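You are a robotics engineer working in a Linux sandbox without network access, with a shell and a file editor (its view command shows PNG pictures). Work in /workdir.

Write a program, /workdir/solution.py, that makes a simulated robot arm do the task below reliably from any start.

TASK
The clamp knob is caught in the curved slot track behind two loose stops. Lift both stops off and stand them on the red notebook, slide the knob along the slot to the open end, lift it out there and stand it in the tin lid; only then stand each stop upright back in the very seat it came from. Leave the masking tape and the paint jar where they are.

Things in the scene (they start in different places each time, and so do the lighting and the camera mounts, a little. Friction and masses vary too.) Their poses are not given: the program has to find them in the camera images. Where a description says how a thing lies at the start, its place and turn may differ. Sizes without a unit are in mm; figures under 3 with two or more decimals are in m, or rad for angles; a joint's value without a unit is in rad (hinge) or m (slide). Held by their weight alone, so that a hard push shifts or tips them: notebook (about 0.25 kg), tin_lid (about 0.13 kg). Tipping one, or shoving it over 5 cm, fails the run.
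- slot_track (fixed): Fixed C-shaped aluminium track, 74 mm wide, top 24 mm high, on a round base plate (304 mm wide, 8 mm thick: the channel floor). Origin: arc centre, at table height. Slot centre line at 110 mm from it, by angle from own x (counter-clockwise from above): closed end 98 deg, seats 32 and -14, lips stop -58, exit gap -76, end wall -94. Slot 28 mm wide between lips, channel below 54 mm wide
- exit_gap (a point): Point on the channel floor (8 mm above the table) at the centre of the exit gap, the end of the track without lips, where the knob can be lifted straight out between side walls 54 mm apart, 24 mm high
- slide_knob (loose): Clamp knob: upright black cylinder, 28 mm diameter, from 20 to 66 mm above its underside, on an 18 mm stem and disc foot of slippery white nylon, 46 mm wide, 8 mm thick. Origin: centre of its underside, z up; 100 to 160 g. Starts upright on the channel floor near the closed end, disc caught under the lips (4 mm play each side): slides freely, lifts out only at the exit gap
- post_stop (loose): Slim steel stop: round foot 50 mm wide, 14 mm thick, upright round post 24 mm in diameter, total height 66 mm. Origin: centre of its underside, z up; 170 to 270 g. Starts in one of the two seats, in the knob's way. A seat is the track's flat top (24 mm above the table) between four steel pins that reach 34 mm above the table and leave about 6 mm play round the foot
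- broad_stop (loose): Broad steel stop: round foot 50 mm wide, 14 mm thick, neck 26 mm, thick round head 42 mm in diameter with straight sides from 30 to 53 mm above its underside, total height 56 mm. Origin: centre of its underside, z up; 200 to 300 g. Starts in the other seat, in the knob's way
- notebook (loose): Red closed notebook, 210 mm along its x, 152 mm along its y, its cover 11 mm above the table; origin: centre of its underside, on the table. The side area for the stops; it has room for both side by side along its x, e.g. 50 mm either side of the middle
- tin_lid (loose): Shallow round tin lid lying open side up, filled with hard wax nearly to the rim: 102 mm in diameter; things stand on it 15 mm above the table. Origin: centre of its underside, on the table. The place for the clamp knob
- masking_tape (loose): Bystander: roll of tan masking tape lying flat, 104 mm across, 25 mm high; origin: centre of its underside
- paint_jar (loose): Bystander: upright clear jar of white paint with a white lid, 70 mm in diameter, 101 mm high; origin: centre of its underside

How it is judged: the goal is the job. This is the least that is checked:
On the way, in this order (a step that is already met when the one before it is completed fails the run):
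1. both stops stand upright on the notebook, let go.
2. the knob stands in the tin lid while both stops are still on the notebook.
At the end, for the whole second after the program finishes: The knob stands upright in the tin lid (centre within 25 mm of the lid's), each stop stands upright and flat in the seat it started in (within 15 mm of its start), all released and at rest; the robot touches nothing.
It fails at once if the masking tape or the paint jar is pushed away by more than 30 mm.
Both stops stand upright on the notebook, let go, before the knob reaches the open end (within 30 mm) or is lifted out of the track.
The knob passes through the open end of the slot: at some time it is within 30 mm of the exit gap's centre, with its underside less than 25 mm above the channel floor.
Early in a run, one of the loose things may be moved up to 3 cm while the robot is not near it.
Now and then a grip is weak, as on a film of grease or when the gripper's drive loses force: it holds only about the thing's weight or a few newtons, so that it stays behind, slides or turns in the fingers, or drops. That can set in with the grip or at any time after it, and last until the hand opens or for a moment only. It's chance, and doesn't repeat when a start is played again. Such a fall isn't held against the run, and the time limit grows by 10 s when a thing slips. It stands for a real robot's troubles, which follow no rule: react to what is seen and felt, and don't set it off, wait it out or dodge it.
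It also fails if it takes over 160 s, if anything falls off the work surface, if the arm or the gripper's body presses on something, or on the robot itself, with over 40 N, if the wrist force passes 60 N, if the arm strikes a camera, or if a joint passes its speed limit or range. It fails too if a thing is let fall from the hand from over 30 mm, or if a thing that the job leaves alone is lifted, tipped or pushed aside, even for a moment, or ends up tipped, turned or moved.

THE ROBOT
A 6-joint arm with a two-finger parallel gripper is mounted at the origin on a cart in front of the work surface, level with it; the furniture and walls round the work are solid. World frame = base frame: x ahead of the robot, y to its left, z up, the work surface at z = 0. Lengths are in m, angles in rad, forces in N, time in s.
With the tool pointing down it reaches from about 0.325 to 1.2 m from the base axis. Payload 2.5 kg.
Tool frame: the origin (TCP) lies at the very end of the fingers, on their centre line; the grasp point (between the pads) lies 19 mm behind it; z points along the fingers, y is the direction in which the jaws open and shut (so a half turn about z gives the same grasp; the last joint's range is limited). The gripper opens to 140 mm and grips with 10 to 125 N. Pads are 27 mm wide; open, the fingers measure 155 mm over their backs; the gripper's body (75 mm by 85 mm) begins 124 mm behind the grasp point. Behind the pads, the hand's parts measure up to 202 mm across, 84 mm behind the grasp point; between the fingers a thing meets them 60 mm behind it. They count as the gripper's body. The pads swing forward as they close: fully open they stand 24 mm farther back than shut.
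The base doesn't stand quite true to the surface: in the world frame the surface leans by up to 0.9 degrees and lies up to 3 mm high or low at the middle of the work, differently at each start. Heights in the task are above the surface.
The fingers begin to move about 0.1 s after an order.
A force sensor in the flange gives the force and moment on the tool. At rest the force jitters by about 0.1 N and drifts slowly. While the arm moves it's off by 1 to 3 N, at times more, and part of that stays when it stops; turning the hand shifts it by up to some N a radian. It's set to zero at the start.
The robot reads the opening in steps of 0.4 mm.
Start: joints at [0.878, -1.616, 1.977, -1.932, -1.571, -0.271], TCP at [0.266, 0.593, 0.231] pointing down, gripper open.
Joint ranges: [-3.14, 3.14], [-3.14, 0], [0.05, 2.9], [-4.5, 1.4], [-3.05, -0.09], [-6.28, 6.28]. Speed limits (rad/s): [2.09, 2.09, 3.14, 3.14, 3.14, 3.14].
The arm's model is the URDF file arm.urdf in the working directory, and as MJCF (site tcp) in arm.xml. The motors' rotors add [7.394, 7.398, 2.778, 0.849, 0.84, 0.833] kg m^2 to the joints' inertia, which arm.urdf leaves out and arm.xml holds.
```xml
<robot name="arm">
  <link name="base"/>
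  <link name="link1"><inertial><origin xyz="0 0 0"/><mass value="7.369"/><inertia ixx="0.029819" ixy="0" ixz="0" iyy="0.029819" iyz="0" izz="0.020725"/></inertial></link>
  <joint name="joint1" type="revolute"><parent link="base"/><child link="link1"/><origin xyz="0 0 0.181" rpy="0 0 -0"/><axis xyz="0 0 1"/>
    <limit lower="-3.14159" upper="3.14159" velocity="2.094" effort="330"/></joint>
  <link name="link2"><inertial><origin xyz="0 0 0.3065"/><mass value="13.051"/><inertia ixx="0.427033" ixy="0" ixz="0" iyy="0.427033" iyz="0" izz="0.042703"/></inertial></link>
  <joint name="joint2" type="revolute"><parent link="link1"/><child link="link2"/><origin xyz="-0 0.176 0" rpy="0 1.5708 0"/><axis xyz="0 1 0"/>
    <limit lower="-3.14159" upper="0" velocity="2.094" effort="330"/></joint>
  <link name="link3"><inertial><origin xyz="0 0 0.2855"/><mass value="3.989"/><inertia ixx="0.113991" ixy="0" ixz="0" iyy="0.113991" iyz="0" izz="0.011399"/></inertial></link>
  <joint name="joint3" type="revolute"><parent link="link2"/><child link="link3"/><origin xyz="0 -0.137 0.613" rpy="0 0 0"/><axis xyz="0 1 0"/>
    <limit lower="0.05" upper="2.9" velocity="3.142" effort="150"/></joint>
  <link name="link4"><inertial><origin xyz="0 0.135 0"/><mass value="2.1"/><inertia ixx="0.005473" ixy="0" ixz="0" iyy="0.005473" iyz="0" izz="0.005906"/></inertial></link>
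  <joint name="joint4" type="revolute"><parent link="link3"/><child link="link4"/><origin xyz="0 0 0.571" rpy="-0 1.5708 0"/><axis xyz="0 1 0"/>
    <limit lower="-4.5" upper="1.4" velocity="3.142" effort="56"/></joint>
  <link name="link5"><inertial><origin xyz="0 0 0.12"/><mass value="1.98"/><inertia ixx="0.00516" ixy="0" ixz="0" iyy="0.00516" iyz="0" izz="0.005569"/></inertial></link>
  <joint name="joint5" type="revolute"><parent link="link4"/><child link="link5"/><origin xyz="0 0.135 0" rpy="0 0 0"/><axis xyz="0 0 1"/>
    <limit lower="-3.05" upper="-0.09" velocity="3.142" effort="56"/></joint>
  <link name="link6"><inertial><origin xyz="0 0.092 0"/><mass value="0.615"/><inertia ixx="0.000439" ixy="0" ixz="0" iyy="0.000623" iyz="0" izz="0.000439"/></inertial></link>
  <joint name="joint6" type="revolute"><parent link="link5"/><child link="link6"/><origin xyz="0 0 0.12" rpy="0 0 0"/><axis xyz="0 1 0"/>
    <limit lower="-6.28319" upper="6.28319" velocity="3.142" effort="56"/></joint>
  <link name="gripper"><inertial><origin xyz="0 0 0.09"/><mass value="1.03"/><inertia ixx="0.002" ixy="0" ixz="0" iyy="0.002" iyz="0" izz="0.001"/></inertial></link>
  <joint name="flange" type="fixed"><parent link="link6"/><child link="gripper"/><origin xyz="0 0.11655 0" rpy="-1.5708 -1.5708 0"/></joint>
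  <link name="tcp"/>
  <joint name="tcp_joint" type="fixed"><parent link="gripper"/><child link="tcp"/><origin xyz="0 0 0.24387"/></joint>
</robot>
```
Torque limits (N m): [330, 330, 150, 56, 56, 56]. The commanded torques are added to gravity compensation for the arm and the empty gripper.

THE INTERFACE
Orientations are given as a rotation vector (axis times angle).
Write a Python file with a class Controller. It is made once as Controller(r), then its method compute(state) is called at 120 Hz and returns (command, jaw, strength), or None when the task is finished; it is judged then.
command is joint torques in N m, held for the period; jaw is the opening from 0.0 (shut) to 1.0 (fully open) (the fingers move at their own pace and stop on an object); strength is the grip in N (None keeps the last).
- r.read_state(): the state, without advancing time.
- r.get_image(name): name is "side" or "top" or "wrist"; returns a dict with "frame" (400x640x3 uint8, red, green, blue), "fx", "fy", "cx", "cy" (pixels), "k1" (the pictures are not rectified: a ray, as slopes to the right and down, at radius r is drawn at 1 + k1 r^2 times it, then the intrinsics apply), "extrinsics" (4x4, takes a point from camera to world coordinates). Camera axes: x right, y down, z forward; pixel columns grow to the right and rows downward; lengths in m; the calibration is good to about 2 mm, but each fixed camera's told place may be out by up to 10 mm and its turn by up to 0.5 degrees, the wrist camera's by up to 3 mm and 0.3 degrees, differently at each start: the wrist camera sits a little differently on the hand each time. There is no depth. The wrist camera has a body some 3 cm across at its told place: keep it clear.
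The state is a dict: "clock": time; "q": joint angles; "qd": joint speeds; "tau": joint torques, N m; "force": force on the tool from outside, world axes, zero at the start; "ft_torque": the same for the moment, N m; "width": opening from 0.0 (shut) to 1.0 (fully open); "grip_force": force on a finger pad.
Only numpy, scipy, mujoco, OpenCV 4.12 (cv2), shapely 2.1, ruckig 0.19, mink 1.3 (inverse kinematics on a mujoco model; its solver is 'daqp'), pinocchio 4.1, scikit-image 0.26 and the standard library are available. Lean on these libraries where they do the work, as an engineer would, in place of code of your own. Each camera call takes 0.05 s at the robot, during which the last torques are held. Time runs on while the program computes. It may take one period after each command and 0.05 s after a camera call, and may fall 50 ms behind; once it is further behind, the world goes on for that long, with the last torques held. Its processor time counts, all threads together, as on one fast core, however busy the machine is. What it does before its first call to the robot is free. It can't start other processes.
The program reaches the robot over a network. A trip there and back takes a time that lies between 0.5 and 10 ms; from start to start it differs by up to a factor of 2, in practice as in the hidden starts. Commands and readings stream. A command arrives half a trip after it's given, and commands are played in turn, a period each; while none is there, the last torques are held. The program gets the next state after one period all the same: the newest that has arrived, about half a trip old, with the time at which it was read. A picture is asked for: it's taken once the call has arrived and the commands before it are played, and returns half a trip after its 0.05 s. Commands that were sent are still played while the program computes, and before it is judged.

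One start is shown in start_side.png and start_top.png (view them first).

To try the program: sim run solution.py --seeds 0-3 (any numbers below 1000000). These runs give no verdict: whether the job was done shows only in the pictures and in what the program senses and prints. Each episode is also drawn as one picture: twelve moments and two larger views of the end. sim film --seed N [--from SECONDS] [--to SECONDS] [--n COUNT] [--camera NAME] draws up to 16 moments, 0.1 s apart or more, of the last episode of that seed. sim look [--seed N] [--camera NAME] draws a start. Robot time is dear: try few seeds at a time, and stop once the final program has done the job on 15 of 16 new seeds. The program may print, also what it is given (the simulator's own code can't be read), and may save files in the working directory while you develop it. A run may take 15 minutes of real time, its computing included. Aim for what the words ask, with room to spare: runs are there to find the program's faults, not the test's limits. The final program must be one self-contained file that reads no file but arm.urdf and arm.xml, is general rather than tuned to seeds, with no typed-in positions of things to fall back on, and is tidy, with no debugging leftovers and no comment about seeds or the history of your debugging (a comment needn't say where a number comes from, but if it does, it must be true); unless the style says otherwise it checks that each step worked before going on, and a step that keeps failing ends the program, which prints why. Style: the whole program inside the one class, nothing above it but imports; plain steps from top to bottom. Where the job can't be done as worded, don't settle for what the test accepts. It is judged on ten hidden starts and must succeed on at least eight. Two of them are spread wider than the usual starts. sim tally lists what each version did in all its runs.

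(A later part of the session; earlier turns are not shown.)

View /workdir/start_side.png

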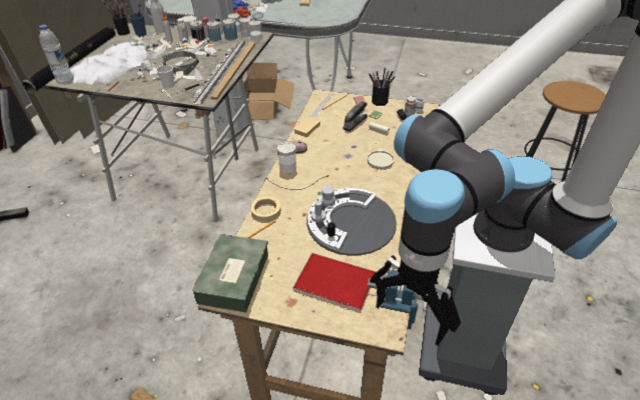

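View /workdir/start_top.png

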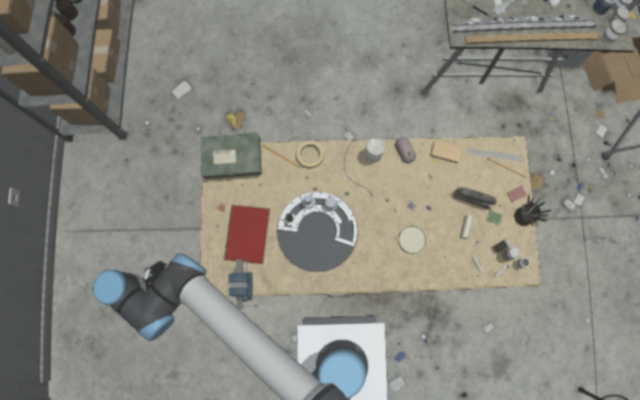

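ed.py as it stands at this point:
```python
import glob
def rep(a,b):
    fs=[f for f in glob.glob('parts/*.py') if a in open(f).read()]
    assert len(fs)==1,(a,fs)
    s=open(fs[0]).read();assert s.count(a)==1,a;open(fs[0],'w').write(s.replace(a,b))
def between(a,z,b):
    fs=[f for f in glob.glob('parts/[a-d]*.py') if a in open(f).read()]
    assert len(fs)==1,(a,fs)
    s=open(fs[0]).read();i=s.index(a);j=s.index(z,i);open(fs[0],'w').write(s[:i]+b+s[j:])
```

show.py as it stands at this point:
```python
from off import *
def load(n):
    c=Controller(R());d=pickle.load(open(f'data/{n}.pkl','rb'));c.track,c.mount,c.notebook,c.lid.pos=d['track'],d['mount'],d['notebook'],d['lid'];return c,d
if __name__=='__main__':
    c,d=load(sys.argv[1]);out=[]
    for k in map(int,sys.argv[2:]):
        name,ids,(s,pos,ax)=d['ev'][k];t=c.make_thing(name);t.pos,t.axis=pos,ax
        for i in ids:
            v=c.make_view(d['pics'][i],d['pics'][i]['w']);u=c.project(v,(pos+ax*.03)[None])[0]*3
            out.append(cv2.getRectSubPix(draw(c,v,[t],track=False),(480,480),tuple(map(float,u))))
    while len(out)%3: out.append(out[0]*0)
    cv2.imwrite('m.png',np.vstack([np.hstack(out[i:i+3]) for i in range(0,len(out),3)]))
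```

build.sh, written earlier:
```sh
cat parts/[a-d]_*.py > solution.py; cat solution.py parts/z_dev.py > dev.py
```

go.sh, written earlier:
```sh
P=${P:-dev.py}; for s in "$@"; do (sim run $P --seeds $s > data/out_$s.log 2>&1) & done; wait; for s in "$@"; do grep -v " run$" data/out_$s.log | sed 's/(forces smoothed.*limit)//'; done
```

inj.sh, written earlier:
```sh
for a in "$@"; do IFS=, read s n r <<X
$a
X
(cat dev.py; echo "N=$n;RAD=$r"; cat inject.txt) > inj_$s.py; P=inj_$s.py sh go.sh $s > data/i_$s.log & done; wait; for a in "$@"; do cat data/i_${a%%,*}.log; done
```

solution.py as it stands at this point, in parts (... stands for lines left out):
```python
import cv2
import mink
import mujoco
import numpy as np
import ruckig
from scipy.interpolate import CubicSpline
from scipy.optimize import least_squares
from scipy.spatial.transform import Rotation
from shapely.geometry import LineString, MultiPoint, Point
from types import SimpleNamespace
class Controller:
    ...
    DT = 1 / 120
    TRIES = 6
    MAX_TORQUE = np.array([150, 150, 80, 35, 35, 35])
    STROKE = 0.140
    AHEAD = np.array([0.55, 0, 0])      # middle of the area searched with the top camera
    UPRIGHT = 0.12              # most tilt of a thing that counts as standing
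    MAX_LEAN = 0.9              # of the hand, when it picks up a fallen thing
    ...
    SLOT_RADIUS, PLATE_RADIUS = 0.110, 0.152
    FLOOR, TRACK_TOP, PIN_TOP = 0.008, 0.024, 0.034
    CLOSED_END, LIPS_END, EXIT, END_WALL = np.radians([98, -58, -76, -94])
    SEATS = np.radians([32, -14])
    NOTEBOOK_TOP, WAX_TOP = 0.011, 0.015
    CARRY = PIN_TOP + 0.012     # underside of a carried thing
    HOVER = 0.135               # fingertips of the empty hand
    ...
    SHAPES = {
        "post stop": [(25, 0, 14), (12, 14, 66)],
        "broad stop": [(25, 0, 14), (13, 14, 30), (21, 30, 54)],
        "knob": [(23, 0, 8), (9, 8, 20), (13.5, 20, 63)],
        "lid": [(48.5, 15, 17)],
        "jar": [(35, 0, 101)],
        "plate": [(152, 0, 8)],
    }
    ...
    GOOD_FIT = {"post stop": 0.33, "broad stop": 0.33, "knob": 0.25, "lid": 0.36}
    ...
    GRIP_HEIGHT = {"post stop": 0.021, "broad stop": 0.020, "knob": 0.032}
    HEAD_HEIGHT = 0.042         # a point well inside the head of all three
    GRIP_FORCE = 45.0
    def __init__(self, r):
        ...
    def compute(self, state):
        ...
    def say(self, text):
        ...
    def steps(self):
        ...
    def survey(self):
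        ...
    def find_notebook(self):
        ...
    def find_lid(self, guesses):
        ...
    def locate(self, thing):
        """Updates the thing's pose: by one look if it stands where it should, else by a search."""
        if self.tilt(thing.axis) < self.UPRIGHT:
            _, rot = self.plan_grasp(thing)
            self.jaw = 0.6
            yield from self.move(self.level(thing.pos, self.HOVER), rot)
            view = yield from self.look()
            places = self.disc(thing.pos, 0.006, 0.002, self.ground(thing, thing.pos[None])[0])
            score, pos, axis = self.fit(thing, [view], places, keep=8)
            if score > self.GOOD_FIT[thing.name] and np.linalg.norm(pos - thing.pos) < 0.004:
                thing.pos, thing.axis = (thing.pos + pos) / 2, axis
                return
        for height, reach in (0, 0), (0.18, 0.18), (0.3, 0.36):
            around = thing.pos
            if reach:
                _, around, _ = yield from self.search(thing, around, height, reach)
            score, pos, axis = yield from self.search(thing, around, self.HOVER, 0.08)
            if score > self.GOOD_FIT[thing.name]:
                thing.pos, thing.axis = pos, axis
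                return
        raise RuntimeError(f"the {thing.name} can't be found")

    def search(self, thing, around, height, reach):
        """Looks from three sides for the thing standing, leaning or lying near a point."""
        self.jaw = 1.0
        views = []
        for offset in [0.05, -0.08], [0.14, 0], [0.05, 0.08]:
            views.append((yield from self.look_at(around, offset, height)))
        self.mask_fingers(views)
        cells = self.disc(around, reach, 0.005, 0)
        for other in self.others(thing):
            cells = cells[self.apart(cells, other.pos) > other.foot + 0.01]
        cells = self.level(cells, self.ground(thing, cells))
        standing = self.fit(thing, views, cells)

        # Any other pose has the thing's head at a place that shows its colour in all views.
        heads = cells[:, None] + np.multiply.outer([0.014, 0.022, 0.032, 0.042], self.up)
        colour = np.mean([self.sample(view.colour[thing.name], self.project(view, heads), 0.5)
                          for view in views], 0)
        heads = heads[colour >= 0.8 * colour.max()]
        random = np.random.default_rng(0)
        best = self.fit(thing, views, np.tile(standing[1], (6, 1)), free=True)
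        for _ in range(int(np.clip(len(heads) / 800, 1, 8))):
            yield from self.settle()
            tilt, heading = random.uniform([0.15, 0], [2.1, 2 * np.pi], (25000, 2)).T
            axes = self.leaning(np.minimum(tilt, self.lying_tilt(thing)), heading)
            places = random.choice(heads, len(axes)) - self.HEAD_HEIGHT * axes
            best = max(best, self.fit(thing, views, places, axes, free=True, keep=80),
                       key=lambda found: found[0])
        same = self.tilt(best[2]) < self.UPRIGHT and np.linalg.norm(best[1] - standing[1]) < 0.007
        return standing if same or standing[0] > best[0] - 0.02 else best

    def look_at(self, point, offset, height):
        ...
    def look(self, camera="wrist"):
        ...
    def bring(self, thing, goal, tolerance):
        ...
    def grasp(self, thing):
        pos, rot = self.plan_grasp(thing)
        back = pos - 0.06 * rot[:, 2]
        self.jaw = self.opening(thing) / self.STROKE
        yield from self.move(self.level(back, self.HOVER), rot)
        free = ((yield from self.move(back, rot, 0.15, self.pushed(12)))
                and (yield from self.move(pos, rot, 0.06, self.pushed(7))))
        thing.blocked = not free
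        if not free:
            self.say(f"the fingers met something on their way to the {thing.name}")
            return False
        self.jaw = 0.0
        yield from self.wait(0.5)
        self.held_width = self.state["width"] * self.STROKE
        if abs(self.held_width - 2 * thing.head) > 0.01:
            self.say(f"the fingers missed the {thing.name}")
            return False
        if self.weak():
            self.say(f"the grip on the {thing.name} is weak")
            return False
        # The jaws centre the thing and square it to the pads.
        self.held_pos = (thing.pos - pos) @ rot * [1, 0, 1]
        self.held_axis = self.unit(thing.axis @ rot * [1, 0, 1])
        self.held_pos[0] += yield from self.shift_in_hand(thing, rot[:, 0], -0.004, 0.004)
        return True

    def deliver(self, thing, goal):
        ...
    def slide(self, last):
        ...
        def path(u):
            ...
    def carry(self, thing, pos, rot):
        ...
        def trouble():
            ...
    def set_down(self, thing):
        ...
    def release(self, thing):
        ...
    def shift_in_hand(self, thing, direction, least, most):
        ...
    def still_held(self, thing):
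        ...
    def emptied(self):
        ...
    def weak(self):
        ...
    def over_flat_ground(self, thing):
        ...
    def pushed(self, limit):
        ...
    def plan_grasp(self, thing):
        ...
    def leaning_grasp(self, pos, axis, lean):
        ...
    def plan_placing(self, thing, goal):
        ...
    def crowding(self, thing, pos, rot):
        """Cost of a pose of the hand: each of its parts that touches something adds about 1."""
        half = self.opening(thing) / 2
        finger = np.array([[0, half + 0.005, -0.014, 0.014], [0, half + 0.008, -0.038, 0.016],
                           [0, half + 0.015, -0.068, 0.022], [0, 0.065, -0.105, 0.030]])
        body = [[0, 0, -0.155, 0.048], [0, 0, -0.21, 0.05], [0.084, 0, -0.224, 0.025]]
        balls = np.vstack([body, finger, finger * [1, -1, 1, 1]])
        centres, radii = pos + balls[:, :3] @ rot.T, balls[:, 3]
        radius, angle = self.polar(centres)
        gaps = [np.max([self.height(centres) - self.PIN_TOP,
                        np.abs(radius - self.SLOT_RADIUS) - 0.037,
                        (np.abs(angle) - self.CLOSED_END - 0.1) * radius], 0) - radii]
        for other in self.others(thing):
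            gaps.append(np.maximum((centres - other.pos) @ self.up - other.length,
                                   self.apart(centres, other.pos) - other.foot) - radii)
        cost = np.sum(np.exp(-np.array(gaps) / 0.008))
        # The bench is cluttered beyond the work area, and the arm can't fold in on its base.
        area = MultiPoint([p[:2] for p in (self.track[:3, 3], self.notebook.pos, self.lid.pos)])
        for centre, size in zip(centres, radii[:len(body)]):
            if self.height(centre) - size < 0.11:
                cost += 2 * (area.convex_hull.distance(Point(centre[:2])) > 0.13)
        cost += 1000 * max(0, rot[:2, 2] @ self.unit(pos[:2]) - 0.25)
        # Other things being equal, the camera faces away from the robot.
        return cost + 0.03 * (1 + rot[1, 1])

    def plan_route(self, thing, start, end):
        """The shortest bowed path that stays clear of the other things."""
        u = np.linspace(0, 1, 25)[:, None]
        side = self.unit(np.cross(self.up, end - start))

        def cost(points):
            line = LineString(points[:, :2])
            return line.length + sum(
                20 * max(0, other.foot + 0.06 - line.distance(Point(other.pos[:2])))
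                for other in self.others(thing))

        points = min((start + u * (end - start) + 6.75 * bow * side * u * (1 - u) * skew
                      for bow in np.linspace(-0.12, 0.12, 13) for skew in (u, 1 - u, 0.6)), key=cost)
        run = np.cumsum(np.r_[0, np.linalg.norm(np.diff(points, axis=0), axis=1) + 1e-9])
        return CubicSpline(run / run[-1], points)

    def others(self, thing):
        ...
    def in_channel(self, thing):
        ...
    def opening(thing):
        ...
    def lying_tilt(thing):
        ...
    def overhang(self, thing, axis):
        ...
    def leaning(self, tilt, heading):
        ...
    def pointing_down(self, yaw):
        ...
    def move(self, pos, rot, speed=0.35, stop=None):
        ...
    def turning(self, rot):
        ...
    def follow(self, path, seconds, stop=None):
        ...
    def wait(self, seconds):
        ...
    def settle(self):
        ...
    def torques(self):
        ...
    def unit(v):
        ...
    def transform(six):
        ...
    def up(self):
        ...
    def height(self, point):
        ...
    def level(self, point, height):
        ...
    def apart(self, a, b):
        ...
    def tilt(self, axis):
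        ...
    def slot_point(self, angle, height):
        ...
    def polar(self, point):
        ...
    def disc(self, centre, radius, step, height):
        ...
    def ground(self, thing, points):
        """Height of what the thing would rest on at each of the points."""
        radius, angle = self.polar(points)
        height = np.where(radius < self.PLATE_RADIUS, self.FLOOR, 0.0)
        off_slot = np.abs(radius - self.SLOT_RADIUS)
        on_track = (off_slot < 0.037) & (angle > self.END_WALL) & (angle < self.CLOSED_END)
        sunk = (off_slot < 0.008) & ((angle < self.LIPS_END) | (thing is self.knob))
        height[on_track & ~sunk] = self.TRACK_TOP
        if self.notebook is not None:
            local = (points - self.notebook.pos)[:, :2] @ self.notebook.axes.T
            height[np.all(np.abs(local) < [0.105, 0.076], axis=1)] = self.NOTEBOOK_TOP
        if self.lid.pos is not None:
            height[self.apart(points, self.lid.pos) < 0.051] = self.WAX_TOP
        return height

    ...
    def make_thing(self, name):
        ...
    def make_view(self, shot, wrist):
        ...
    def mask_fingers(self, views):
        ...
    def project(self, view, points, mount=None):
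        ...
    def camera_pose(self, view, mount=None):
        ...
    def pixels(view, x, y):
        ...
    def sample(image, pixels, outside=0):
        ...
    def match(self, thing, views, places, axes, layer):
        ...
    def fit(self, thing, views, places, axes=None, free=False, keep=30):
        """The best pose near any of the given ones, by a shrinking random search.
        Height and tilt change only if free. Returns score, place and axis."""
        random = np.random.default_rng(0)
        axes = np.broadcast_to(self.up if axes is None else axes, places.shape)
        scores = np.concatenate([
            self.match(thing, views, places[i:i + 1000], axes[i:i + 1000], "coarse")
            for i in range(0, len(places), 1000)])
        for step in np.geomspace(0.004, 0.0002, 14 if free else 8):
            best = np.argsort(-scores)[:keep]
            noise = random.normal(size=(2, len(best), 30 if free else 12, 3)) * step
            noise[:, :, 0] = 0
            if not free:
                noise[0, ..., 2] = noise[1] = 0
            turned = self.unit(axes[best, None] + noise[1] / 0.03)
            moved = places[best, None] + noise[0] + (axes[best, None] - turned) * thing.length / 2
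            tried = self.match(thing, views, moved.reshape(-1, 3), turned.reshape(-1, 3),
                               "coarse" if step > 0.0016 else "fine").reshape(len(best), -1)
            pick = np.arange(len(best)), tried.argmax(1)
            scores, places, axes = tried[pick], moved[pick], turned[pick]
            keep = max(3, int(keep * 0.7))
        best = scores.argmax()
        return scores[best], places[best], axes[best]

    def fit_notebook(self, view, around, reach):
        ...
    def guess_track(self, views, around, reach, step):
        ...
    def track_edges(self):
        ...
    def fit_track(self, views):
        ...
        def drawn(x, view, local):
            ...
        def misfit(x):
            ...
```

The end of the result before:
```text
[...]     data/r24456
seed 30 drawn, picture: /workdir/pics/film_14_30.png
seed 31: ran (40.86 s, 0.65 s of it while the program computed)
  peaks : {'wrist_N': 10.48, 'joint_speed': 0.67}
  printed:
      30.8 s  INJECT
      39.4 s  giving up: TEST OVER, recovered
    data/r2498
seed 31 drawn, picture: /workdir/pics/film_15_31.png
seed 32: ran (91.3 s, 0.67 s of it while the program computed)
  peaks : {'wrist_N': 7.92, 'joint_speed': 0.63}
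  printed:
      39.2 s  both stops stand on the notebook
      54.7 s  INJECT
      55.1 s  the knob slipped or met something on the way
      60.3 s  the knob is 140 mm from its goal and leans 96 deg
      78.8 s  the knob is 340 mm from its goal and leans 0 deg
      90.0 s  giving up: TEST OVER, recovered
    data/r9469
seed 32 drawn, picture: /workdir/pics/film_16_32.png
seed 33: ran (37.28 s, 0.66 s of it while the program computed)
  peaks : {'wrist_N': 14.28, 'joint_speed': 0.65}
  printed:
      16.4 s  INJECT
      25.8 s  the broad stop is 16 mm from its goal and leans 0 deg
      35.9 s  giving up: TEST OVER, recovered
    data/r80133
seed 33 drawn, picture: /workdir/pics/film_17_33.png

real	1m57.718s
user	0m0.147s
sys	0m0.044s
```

```bash
cd /workdir; sed -i 's/s.t_open+.2:/s.t_open+.45:/' inject.txt; time sh inj.sh 30,2,0.14 31,2,0.143 33,1,0.143 34,4,0.17; for f in $(ls -t data/*.txt | head -4); do echo $f; sed -n '/INJECT/,$p' $f; done
```

```text
seed 30: ran (77.74 s, 1.39 s of it while the program computed)
  peaks : {'wrist_N': 7.56, 'joint_speed': 0.66}
  printed:
      29.3 s  INJECT
      29.9 s  the post stop slipped or met something on the way
      44.1 s  the post stop is 233 mm from its goal and leans 103 deg
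      63.5 s  the post stop is 385 mm from its goal and leans 0 deg
      76.4 s  giving up: TEST OVER, recovered
    data/r24456
seed 30 drawn, picture: /workdir/pics/film_18_30.png
seed 31: ran (87.05 s, 0.88 s of it while the program computed)
  peaks : {'wrist_N': 7.01, 'joint_speed': 0.67}
  printed:
      30.8 s  INJECT
      31.4 s  the post stop slipped or met something on the way
      37.3 s  the post stop is 210 mm from its goal and leans 104 deg
      55.1 s  the post stop is 367 mm from its goal and leans 104 deg
      74.1 s  the post stop is 289 mm from its goal and leans 0 deg
      85.7 s  giving up: TEST OVER, recovered
    data/r2498
seed 31 drawn, picture: /workdir/pics/film_19_31.png
seed 33: ran (83.3 s, 2.1 s of it while the program computed)
  peaks : {'wrist_N': 8.39, 'joint_speed': 0.65}
  printed:
      16.6 s  INJECT
      17.2 s  the broad stop slipped or met something on the way
      32.5 s  the broad stop is 260 mm from its goal and leans 95 deg
      51.1 s  the broad stop is 341 mm from its goal and leans 95 deg
      69.8 s  the broad stop is 363 mm from its goal and leans 0 deg
      82.0 s  giving up: TEST OVER, recovered
    data/r80133
seed 33 drawn, picture: /workdir/pics/film_20_33.png
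seed 34: ran (135.57 s, 0.74 s of it while the program computed)
  peaks : {'wrist_N': 7.85, 'joint_speed': 0.66}
  printed:
      41.1 s  both stops stand on the notebook
      45.4 s  the knob is NOT in the slot as the task says: feeding it in to the closed end, to do the job from there
      79.2 s  INJECT
      79.4 s  the knob slipped or met something on the way
      85.1 s  the knob is 117 mm from its goal and leans 98 deg
     103.3 s  the knob is 308 mm from its goal and leans 97 deg
     122.2 s  the knob is 375 mm from its goal and leans 0 deg
     134.2 s  giving up: TEST OVER, recovered
    data/r62333
seed 34 drawn, picture: /workdir/pics/film_21_34.png
data/r62333.txt
  79.2   SAY INJECT
  79.4   SAY the knob slipped or met something on the way
  79.8   set knob [ 0.5073 -0.2415  0.0429] h 46.1 w 25.7
  81.7   fit 27 knob [29] 0.15 [ 0.5007 -0.2427 -0.0032] h 0.0 tilt 0
  84.8   fit 28 knob [30, 31, 32] 0.11 [ 0.5114 -0.3069 -0.0033] h -0.0 tilt 0
  84.8   fit 29 knob [30, 31, 32] 0.16 [ 0.5063 -0.315  -0.0095] h -6.2 tilt 9
  85.1   fit 30 knob [30, 31, 32] 0.55 [ 0.5047 -0.2705  0.0173] h 20.6 tilt 98
  85.1   SAY the knob is 117 mm from its goal and leans 98 deg
  90.0   inhand knob 33 x -0.5
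  91.5   inhand knob 34 slip 0.5
  97.2   set knob [ 0.4137 -0.101   0.0282] h 31.0 w 24.9
 103.1   fit 31 knob [35, 36, 37] 0.13 [ 0.4193 -0.0594  0.0053] h 8.0 tilt 0
 103.1   fit 32 knob [35, 36, 37] 0.21 [ 0.4156 -0.0503 -0.0012] h 1.5 tilt 13
 103.3   fit 33 knob [35, 36, 37] 0.61 [ 0.4135 -0.1007  0.0264] h 29.2 tilt 97
 103.3   SAY the knob is 308 mm from its goal and leans 97 deg
 109.4   inhand knob 38 x 1.0
 110.8   inhand knob 39 slip -2.5
 117.8   set knob [ 0.4351 -0.0238  0.0072] h 9.9 w 24.9
 122.2   fit 34 knob [40] 0.67 [ 0.434  -0.021   0.0054] h 8.0 tilt 0
 122.2   SAY the knob is 375 mm from its goal and leans 0 deg
 125.2   inhand knob 41 x -0.5
 126.6   inhand knob 42 slip 1.5
 132.2   set knob [ 0.5332 -0.3842  0.0113] h 14.8 w 25.7
 134.2   fit 35 knob [43] 0.55 [ 0.5321 -0.3845  0.0115] h 15.0 tilt 0
 134.2   SAY giving up: TEST OVER, recovered
data/r80133.txt
  16.6   SAY INJECT
  17.2   SAY the broad stop slipped or met something on the way
  17.4   set broad stop [0.6029 0.2252 0.0447] h 46.0 w 39.4
  20.4   fit 15 broad stop [9] -0.33 [ 0.5957  0.2317 -0.0013] h -0.0 tilt 0
  23.6   fit 16 broad stop [10, 11, 12] 0.13 [0.5715 0.1706 0.0232] h 24.1 tilt 0
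  23.6   fit 17 broad stop [10, 11, 12] 0.17 [0.5652 0.1743 0.0196] h 20.5 tilt 12
  23.8   fit 18 broad stop [10, 11, 12] 0.31 [0.6364 0.2145 0.0224] h 24.0 tilt 94
  27.3   fit 19 broad stop [13, 14, 15] 0.15 [ 0.6411  0.2379 -0.0017] h -0.0 tilt 0
  27.3   fit 20 broad stop [13, 14, 15] 0.17 [ 0.6413  0.2387 -0.0056] h -3.9 tilt 7
  27.6   fit 21 broad stop [13, 14, 15] 0.34 [0.6364 0.2147 0.021 ] h 22.6 tilt 93
  28.0   fit 22 broad stop [13, 14, 15] 0.25 [0.6126 0.1833 0.0291] h 30.4 tilt 91
  28.4   fit 23 broad stop [13, 14, 15] 0.26 [0.6711 0.0842 0.0327] h 34.2 tilt 94
  28.8   fit 24 broad stop [13, 14, 15] 0.34 [0.6366 0.2149 0.0204] h 22.0 tilt 93
  32.2   fit 25 broad stop [16, 17, 18] 0.20 [ 0.6591  0.2547 -0.0019] h 0.0 tilt 0
  32.2   fit 26 broad stop [16, 17, 18] 0.30 [ 0.6592  0.2598 -0.0135] h -11.6 tilt 17
  32.5   fit 27 broad stop [16, 17, 18] 0.45 [0.6361 0.2145 0.0222] h 23.8 tilt 95
  32.5   SAY the broad stop is 260 mm from its goal and leans 95 deg
  37.1   inhand broad stop 19 x -0.5
  38.6   inhand broad stop 20 slip 0.0
  44.6   set broad stop [0.4322 0.0681 0.0342] h 33.5 w 38.7
  50.0   fit 28 broad stop [21, 22, 23] 0.15 [0.4344 0.0643 0.0087] h 8.0 tilt 0
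  50.0   fit 29 broad stop [21, 22, 23] 0.19 [0.4353 0.0626 0.0125] h 11.9 tilt 4
  50.3   fit 30 broad stop [21, 22, 23] 0.42 [0.4327 0.0676 0.033 ] h 32.4 tilt 95
  50.7   fit 31 broad stop [21, 22, 23] 0.42 [0.4325 0.0674 0.0329] h 32.2 tilt 94
  51.1   fit 32 broad stop [21, 22, 23] 0.42 [0.4325 0.0675 0.0333] h 32.6 tilt 94
  51.1   SAY the broad stop is 341 mm from its goal and leans 95 deg
  56.9   inhand broad stop 24 x -2.0
  58.3   inhand broad stop 25 slip 0.5
  65.4   set broad stop [0.4456 0.0449 0.0083] h 7.6 w 38.7
  69.8   fit 33 broad stop [26] 0.57 [0.4445 0.0447 0.0086] h 8.0 tilt 0
  69.8   SAY the broad stop is 363 mm from its goal and leans 0 deg
  72.9   inhand broad stop 27 x 0.0
  74.3   inhand broad stop 28 slip -1.0
  79.9   set broad stop [0.462  0.4071 0.0096] h 10.4 w 39.8
  82.0   fit 34 broad stop [29] 0.69 [0.4625 0.4074 0.0103] h 11.0 tilt 0
  82.0   SAY giving up: TEST OVER, recovered
data/r2498.txt
  30.8   SAY INJECT
  31.4   SAY the post stop slipped or met something on the way
  31.4   set post stop [0.6886 0.054  0.0491] h 46.0 w 22.3
  33.9   fit 17 post stop [13] -0.31 [0.6814 0.0525 0.0031] h 0.1 tilt 0
  37.0   fit 18 post stop [14, 15, 16] 0.12 [0.6466 0.0046 0.0262] h 24.0 tilt 0
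  37.0   fit 19 post stop [14, 15, 16] 0.18 [0.6449 0.007  0.0209] h 18.8 tilt 14
  37.3   fit 20 post stop [14, 15, 16] 0.34 [0.725  0.0299 0.0286] h 25.0 tilt 104
  37.3   SAY the post stop is 210 mm from its goal and leans 104 deg
  41.4   inhand post stop 17 x -2.5
  42.9   inhand post stop 18 slip 3.0
  48.8   set post stop [ 0.4841 -0.158   0.0323] h 33.7 w 20.8
  54.5   fit 21 post stop [19, 20, 21] 0.15 [ 0.4519 -0.1075  0.0062] h 7.9 tilt 0
  54.5   fit 22 post stop [19, 20, 21] 0.17 [ 0.4506 -0.109   0.0047] h 6.4 tilt 6
  54.8   fit 23 post stop [19, 20, 21] 0.54 [ 0.4856 -0.1559  0.0328] h 34.2 tilt 104
  55.1   fit 24 post stop [19, 20, 21] 0.54 [ 0.4856 -0.156   0.033 ] h 34.4 tilt 104
  55.1   SAY the post stop is 367 mm from its goal and leans 104 deg
  61.2   inhand post stop 22 x -1.0
  62.5   inhand post stop 23 slip 0.5
  69.3   set post stop [ 0.4963 -0.077   0.0062] h 7.0 w 21.2
  74.1   fit 25 post stop [24] 0.60 [ 0.4957 -0.0771  0.0072] h 8.0 tilt 0
  74.1   SAY the post stop is 289 mm from its goal and leans 0 deg
  77.2   inhand post stop 25 x 0.0
  78.5   inhand post stop 26 slip 0.0
  83.7   set post stop [0.5947 0.1944 0.012 ] h 9.7 w 22.3
  85.7   fit 26 post stop [27] 0.73 [0.5949 0.1942 0.0133] h 11.0 tilt 0
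  85.7   SAY giving up: TEST OVER, recovered
data/r24456.txt
  29.3   SAY INJECT
  29.9   SAY the post stop slipped or met something on the way
  30.1   set post stop [0.5803 0.2577 0.0418] h 46.0 w 22.3
  31.9   fit 17 post stop [13] -0.30 [ 0.5704  0.2694 -0.0042] h 0.2 tilt 0
  35.1   fit 18 post stop [14, 15, 16] 0.09 [0.5994 0.1769 0.0206] h 24.0 tilt 0
  35.1   fit 19 post stop [14, 15, 16] 0.16 [0.5923 0.1808 0.0196] h 23.1 tilt 10
  35.4   fit 20 post stop [14, 15, 16] 0.19 [ 0.5895  0.1894 -0.0115] h -7.9 tilt 25
  38.9   fit 21 post stop [17, 18, 19] 0.12 [0.507  0.2011 0.0193] h 24.0 tilt 0
  38.9   fit 22 post stop [17, 18, 19] 0.15 [0.5092 0.1951 0.0122] h 16.9 tilt 8
  39.1   fit 23 post stop [17, 18, 19] 0.25 [0.7026 0.2637 0.0239] h 26.7 tilt 104
  39.5   fit 24 post stop [17, 18, 19] 0.20 [0.6192 0.093  0.0515] h 54.0 tilt 122
  39.9   fit 25 post stop [17, 18, 19] 0.24 [0.4637 0.1552 0.0443] h 49.2 tilt 120
  40.2   fit 26 post stop [17, 18, 19] 0.25 [0.484  0.1878 0.0365] h 41.4 tilt 106
  43.8   fit 27 post stop [20, 21, 22] 0.08 [ 0.7339  0.3115 -0.0028] h -0.1 tilt 0
  43.8   fit 28 post stop [20, 21, 22] 0.13 [0.7362 0.3006 0.0124] h 15.0 tilt 16
  44.1   fit 29 post stop [20, 21, 22] 0.52 [0.7024 0.2637 0.0225] h 25.3 tilt 103
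  44.1   SAY the post stop is 233 mm from its goal and leans 103 deg
  49.9   inhand post stop 23 x 1.5
  51.4   inhand post stop 24 slip 0.5
  58.0   set post stop [0.4312 0.0543 0.0043] h 8.9 w 21.2
  63.5   fit 30 post stop [25] 0.62 [0.431  0.0523 0.0034] h 8.0 tilt 0
  63.5   SAY the post stop is 385 mm from its goal and leans 0 deg
  66.6   inhand post stop 26 x -1.0
  67.9   inhand post stop 27 slip 0.5
  74.2   set post stop [0.5337 0.4245 0.0048] h 10.8 w 22.3
  76.4   fit 31 post stop [28] 0.65 [0.5344 0.4245 0.005 ] h 11.0 tilt 0
  76.4   SAY giving up: TEST OVER, recovered

real	2m56.066s
user	0m0.136s
sys	0m0.057s
```

```bash
cd /workdir; sim film --seed 33 --from 51 --to 70 --n 12 --camera side | tee f.txt; cp $(grep -o '/workdir/pics/[^ ]*png' f.txt) m.png; python - <<'E'
from ed import *
between("        for height, reach in (0, 0)","            if score > self.GOOD_FIT[thing.name]:\n                thing.pos, thing.axis = pos, axis",'''        around, checked = thing.pos, []
        for height, reach in (0, 0), (0.2, 0.18), (0.23, 0.24), (0.3, 0.36):
            if reach:
                _, around, _ = yield from self.search(thing, thing.pos, height, reach, checked)
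                checked.append(around)
            score, pos, axis = yield from self.search(thing, around, self.HOVER, 0.1, [])
''')
rep("def search(self, thing, around, height, reach):","def search(self, thing, around, height, reach, checked):")
rep('''        for other in self.others(thing):
            cells = cells[self.apart(cells, other.pos) > other.foot + 0.01]
''','''        for taken in [other.pos for other in self.others(thing)] + checked:
            cells = cells[self.apart(cells, taken) > 0.04]
''')
rep('''            pick = np.arange(len(best)), tried.argmax(1)
''','''            if free:    # nothing sinks into the table
                lowest = self.height(moved) - self.overhang(thing, turned)
                tried += 20 * np.minimum(lowest + 0.003, 0)
            pick = np.arange(len(best)), tried.argmax(1)
''')
rep('''"""The shortest bowed path that stays clear of the other things."""''','''"""A short bowed path that stays clear of the other things and is little over the
        track, whose edges would topple a thing that fell."""''')
rep('''            return line.length + sum(''','''            radius, angle = self.polar(points)
            over_track = np.mean((np.abs(radius - self.SLOT_RADIUS) < 0.06)
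                                 & (np.abs(angle) < self.CLOSED_END + 0.3))
            return line.length * (1 + over_track) + sum(''')
rep("self.move(pos, rot, 0.06, self.pushed(7))","self.move(pos, rot, 0.045, self.pushed(7))")
E
sh build.sh; sh go.sh 100 101 102 103; sh go.sh 104 105 106 107
```

View /workdir/m.png

```text
picture: /workdir/pics/part_0_33.png
seed 100: ran (97.57 s, 0.52 s of it while the program computed)
  peaks : {'wrist_N': 8.02, 'joint_speed': 0.67}
  printed:
      41.6 s  both stops stand on the notebook
      65.9 s  the knob stands in the lid
      96.2 s  done: both stops are back in their seats
    data/r3292
seed 100 drawn, picture: /workdir/pics/film_24_100.png
seed 101: ran (97.06 s, 0.54 s of it while the program computed)
  peaks : {'wrist_N': 8.3, 'joint_speed': 0.7}
  printed:
      41.0 s  both stops stand on the notebook
      64.6 s  the knob stands in the lid
      95.7 s  done: both stops are back in their seats
    data/r1980
seed 101 drawn, picture: /workdir/pics/film_22_101.png
seed 102: ran (97.76 s, 0.53 s of it while the program computed)
  peaks : {'wrist_N': 7.8, 'joint_speed': 0.65}
  printed:
      41.6 s  both stops stand on the notebook
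      66.2 s  the knob stands in the lid
      96.4 s  done: both stops are back in their seats
    data/r97935
seed 102 drawn, picture: /workdir/pics/film_25_102.png
seed 103: ran (83.88 s, 1.7 s of it while the program computed)
  peaks : {'wrist_N': 7.74, 'joint_speed': 0.65}
  printed:
      42.7 s  both stops stand on the notebook
      51.1 s  the knob stuck or slipped in the slot
      82.4 s  giving up: the knob can't be found
    data/r13184
seed 103 drawn, picture: /workdir/pics/film_23_103.png
seed 104: ran (98.03 s, 0.52 s of it while the program computed)
  peaks : {'wrist_N': 8.8, 'joint_speed': 0.69}
  printed:
      40.7 s  both stops stand on the notebook
      66.3 s  the knob stands in the lid
      96.7 s  done: both stops are back in their seats
    data/r3655
seed 104 drawn, picture: /workdir/pics/film_27_104.png
seed 105: ran (93.37 s, 0.52 s of it while the program computed)
  peaks : {'wrist_N': 8.91, 'joint_speed': 0.67}
  printed:
      39.7 s  both stops stand on the notebook
      63.8 s  the knob stands in the lid
      92.0 s  done: both stops are back in their seats
    data/r51979
seed 105 drawn, picture: /workdir/pics/film_28_105.png
seed 106: ran (121.06 s, 0.47 s of it while the program computed)
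  peaks : {'wrist_N': 8.48, 'joint_speed': 0.66}
  printed:
      42.0 s  both stops stand on the notebook
      45.8 s  the knob is NOT in the slot as the task says: feeding it in to the closed end, to do the job from there
      89.3 s  the knob stands in the lid
     119.7 s  done: both stops are back in their seats
    data/r52392
seed 106 drawn, picture: /workdir/pics/film_26_106.png
seed 107: ran (92.33 s, 0.53 s of it while the program computed)
  peaks : {'wrist_N': 8.93, 'joint_speed': 0.74}
  printed:
      39.2 s  both stops stand on the notebook
      63.6 s  the knob stands in the lid
      91.0 s  done: both stops are back in their seats
    data/r51630
seed 107 drawn, picture: /workdir/pics/film_29_107.png
```

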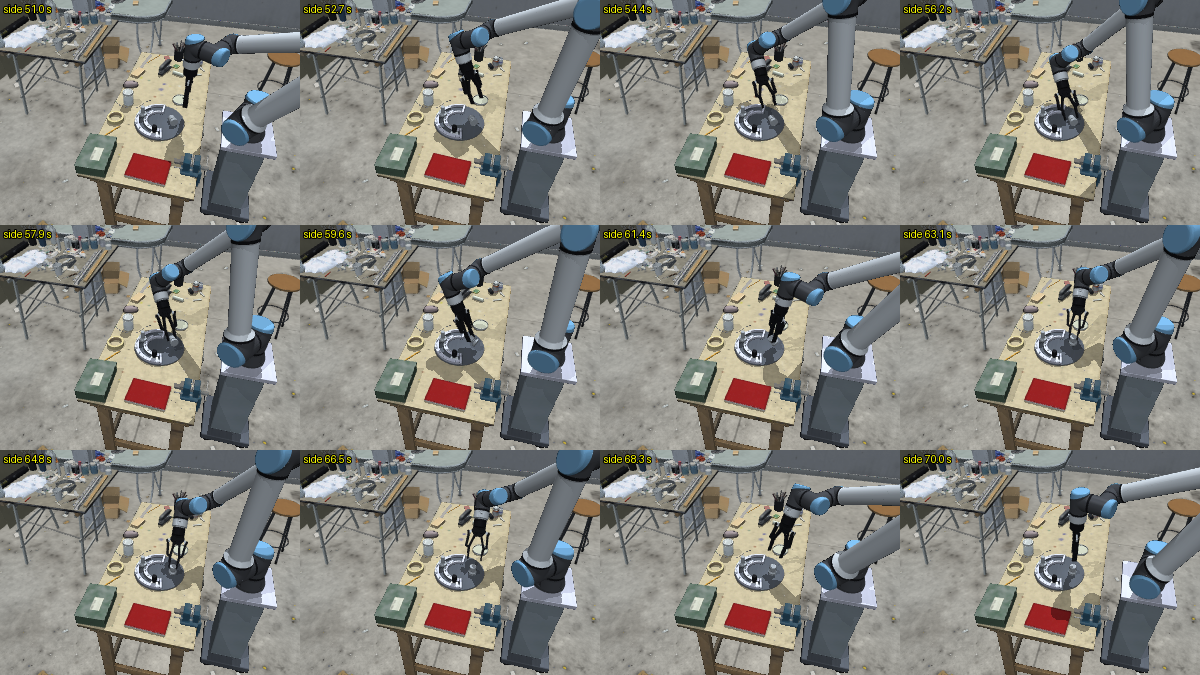

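```bash
cd /workdir; grep knob data/r13184.txt | head -24; python show.py r13184 $(grep "fit.*knob" data/r13184.txt | awk '{print $3}' | sed -n '1p;3,5p')
```

View /workdir/m.png

```text
   8.3   fit 9 knob [1, 2, 3, 4] 0.20 [0.5086 0.208  0.0046] h 8.0 tilt 0
  46.8   fit 21 knob [18] 0.37 [0.508  0.2076 0.0046] h 8.0 tilt 0
  47.2   fit 22 knob [19] 0.38 [0.5083 0.2074 0.0047] h 8.0 tilt 0
  50.5   inhand knob 20 x -0.5
  51.1   SAY the knob stuck or slipped in the slot
  53.3   set knob [ 0.5085  0.2063 -0.0113] h -8.0 w 25.7
  55.5   fit 23 knob [21] 0.39 [0.5096 0.2063 0.0047] h 8.0 tilt 0
  58.7   fit 24 knob [22, 23, 24] 0.22 [0.5101 0.206  0.0046] h 8.0 tilt 0
  58.7   fit 25 knob [22, 23, 24] 0.23 [0.5104 0.206  0.004 ] h 7.4 tilt 1
  58.9   fit 26 knob [22, 23, 24] 0.21 [0.5086 0.2115 0.0097] h 13.1 tilt 13
  62.4   fit 27 knob [25, 26, 27] 0.29 [0.51   0.2065 0.0047] h 8.1 tilt 0
  62.4   fit 28 knob [25, 26, 27] 0.32 [0.51   0.2078 0.0057] h 9.1 tilt 1
  62.7   fit 29 knob [25, 26, 27] 0.32 [0.5102 0.2079 0.0063] h 9.7 tilt 2
  66.2   fit 30 knob [28, 29, 30] 0.22 [0.5101 0.2061 0.0046] h 8.0 tilt 0
  66.2   fit 31 knob [28, 29, 30] 0.23 [0.5103 0.2058 0.0041] h 7.4 tilt 1
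  66.4   fit 32 knob [28, 29, 30] 0.19 [ 0.5103  0.206  -0.0023] h 1.1 tilt 9
  70.0   fit 33 knob [31, 32, 33] 0.01 [ 0.3256  0.3337 -0.0045] h 0.1 tilt 0
  70.0   fit 34 knob [31, 32, 33] 0.06 [ 0.3244  0.3343 -0.0033] h 1.3 tilt 8
  70.2   fit 35 knob [31, 32, 33] 0.10 [0.3899 0.0752 0.0014] h 6.0 tilt 21
  73.4   fit 36 knob [34, 35, 36] -0.09 [0.3818 0.0703 0.0033] h 8.0 tilt 0
  73.4   fit 37 knob [34, 35, 36] -0.05 [0.3819 0.0702 0.0023] h 7.0 tilt 10
  73.7   fit 38 knob [34, 35, 36] -0.05 [ 0.3924  0.0612 -0.0054] h -0.9 tilt 5
  77.7   fit 39 knob [37, 38, 39] 0.03 [ 0.3257  0.3334 -0.0046] h 0.0 tilt 0
  77.7   fit 40 knob [37, 38, 39] 0.05 [ 0.3248  0.3341 -0.0035] h 1.2 tilt 6
```

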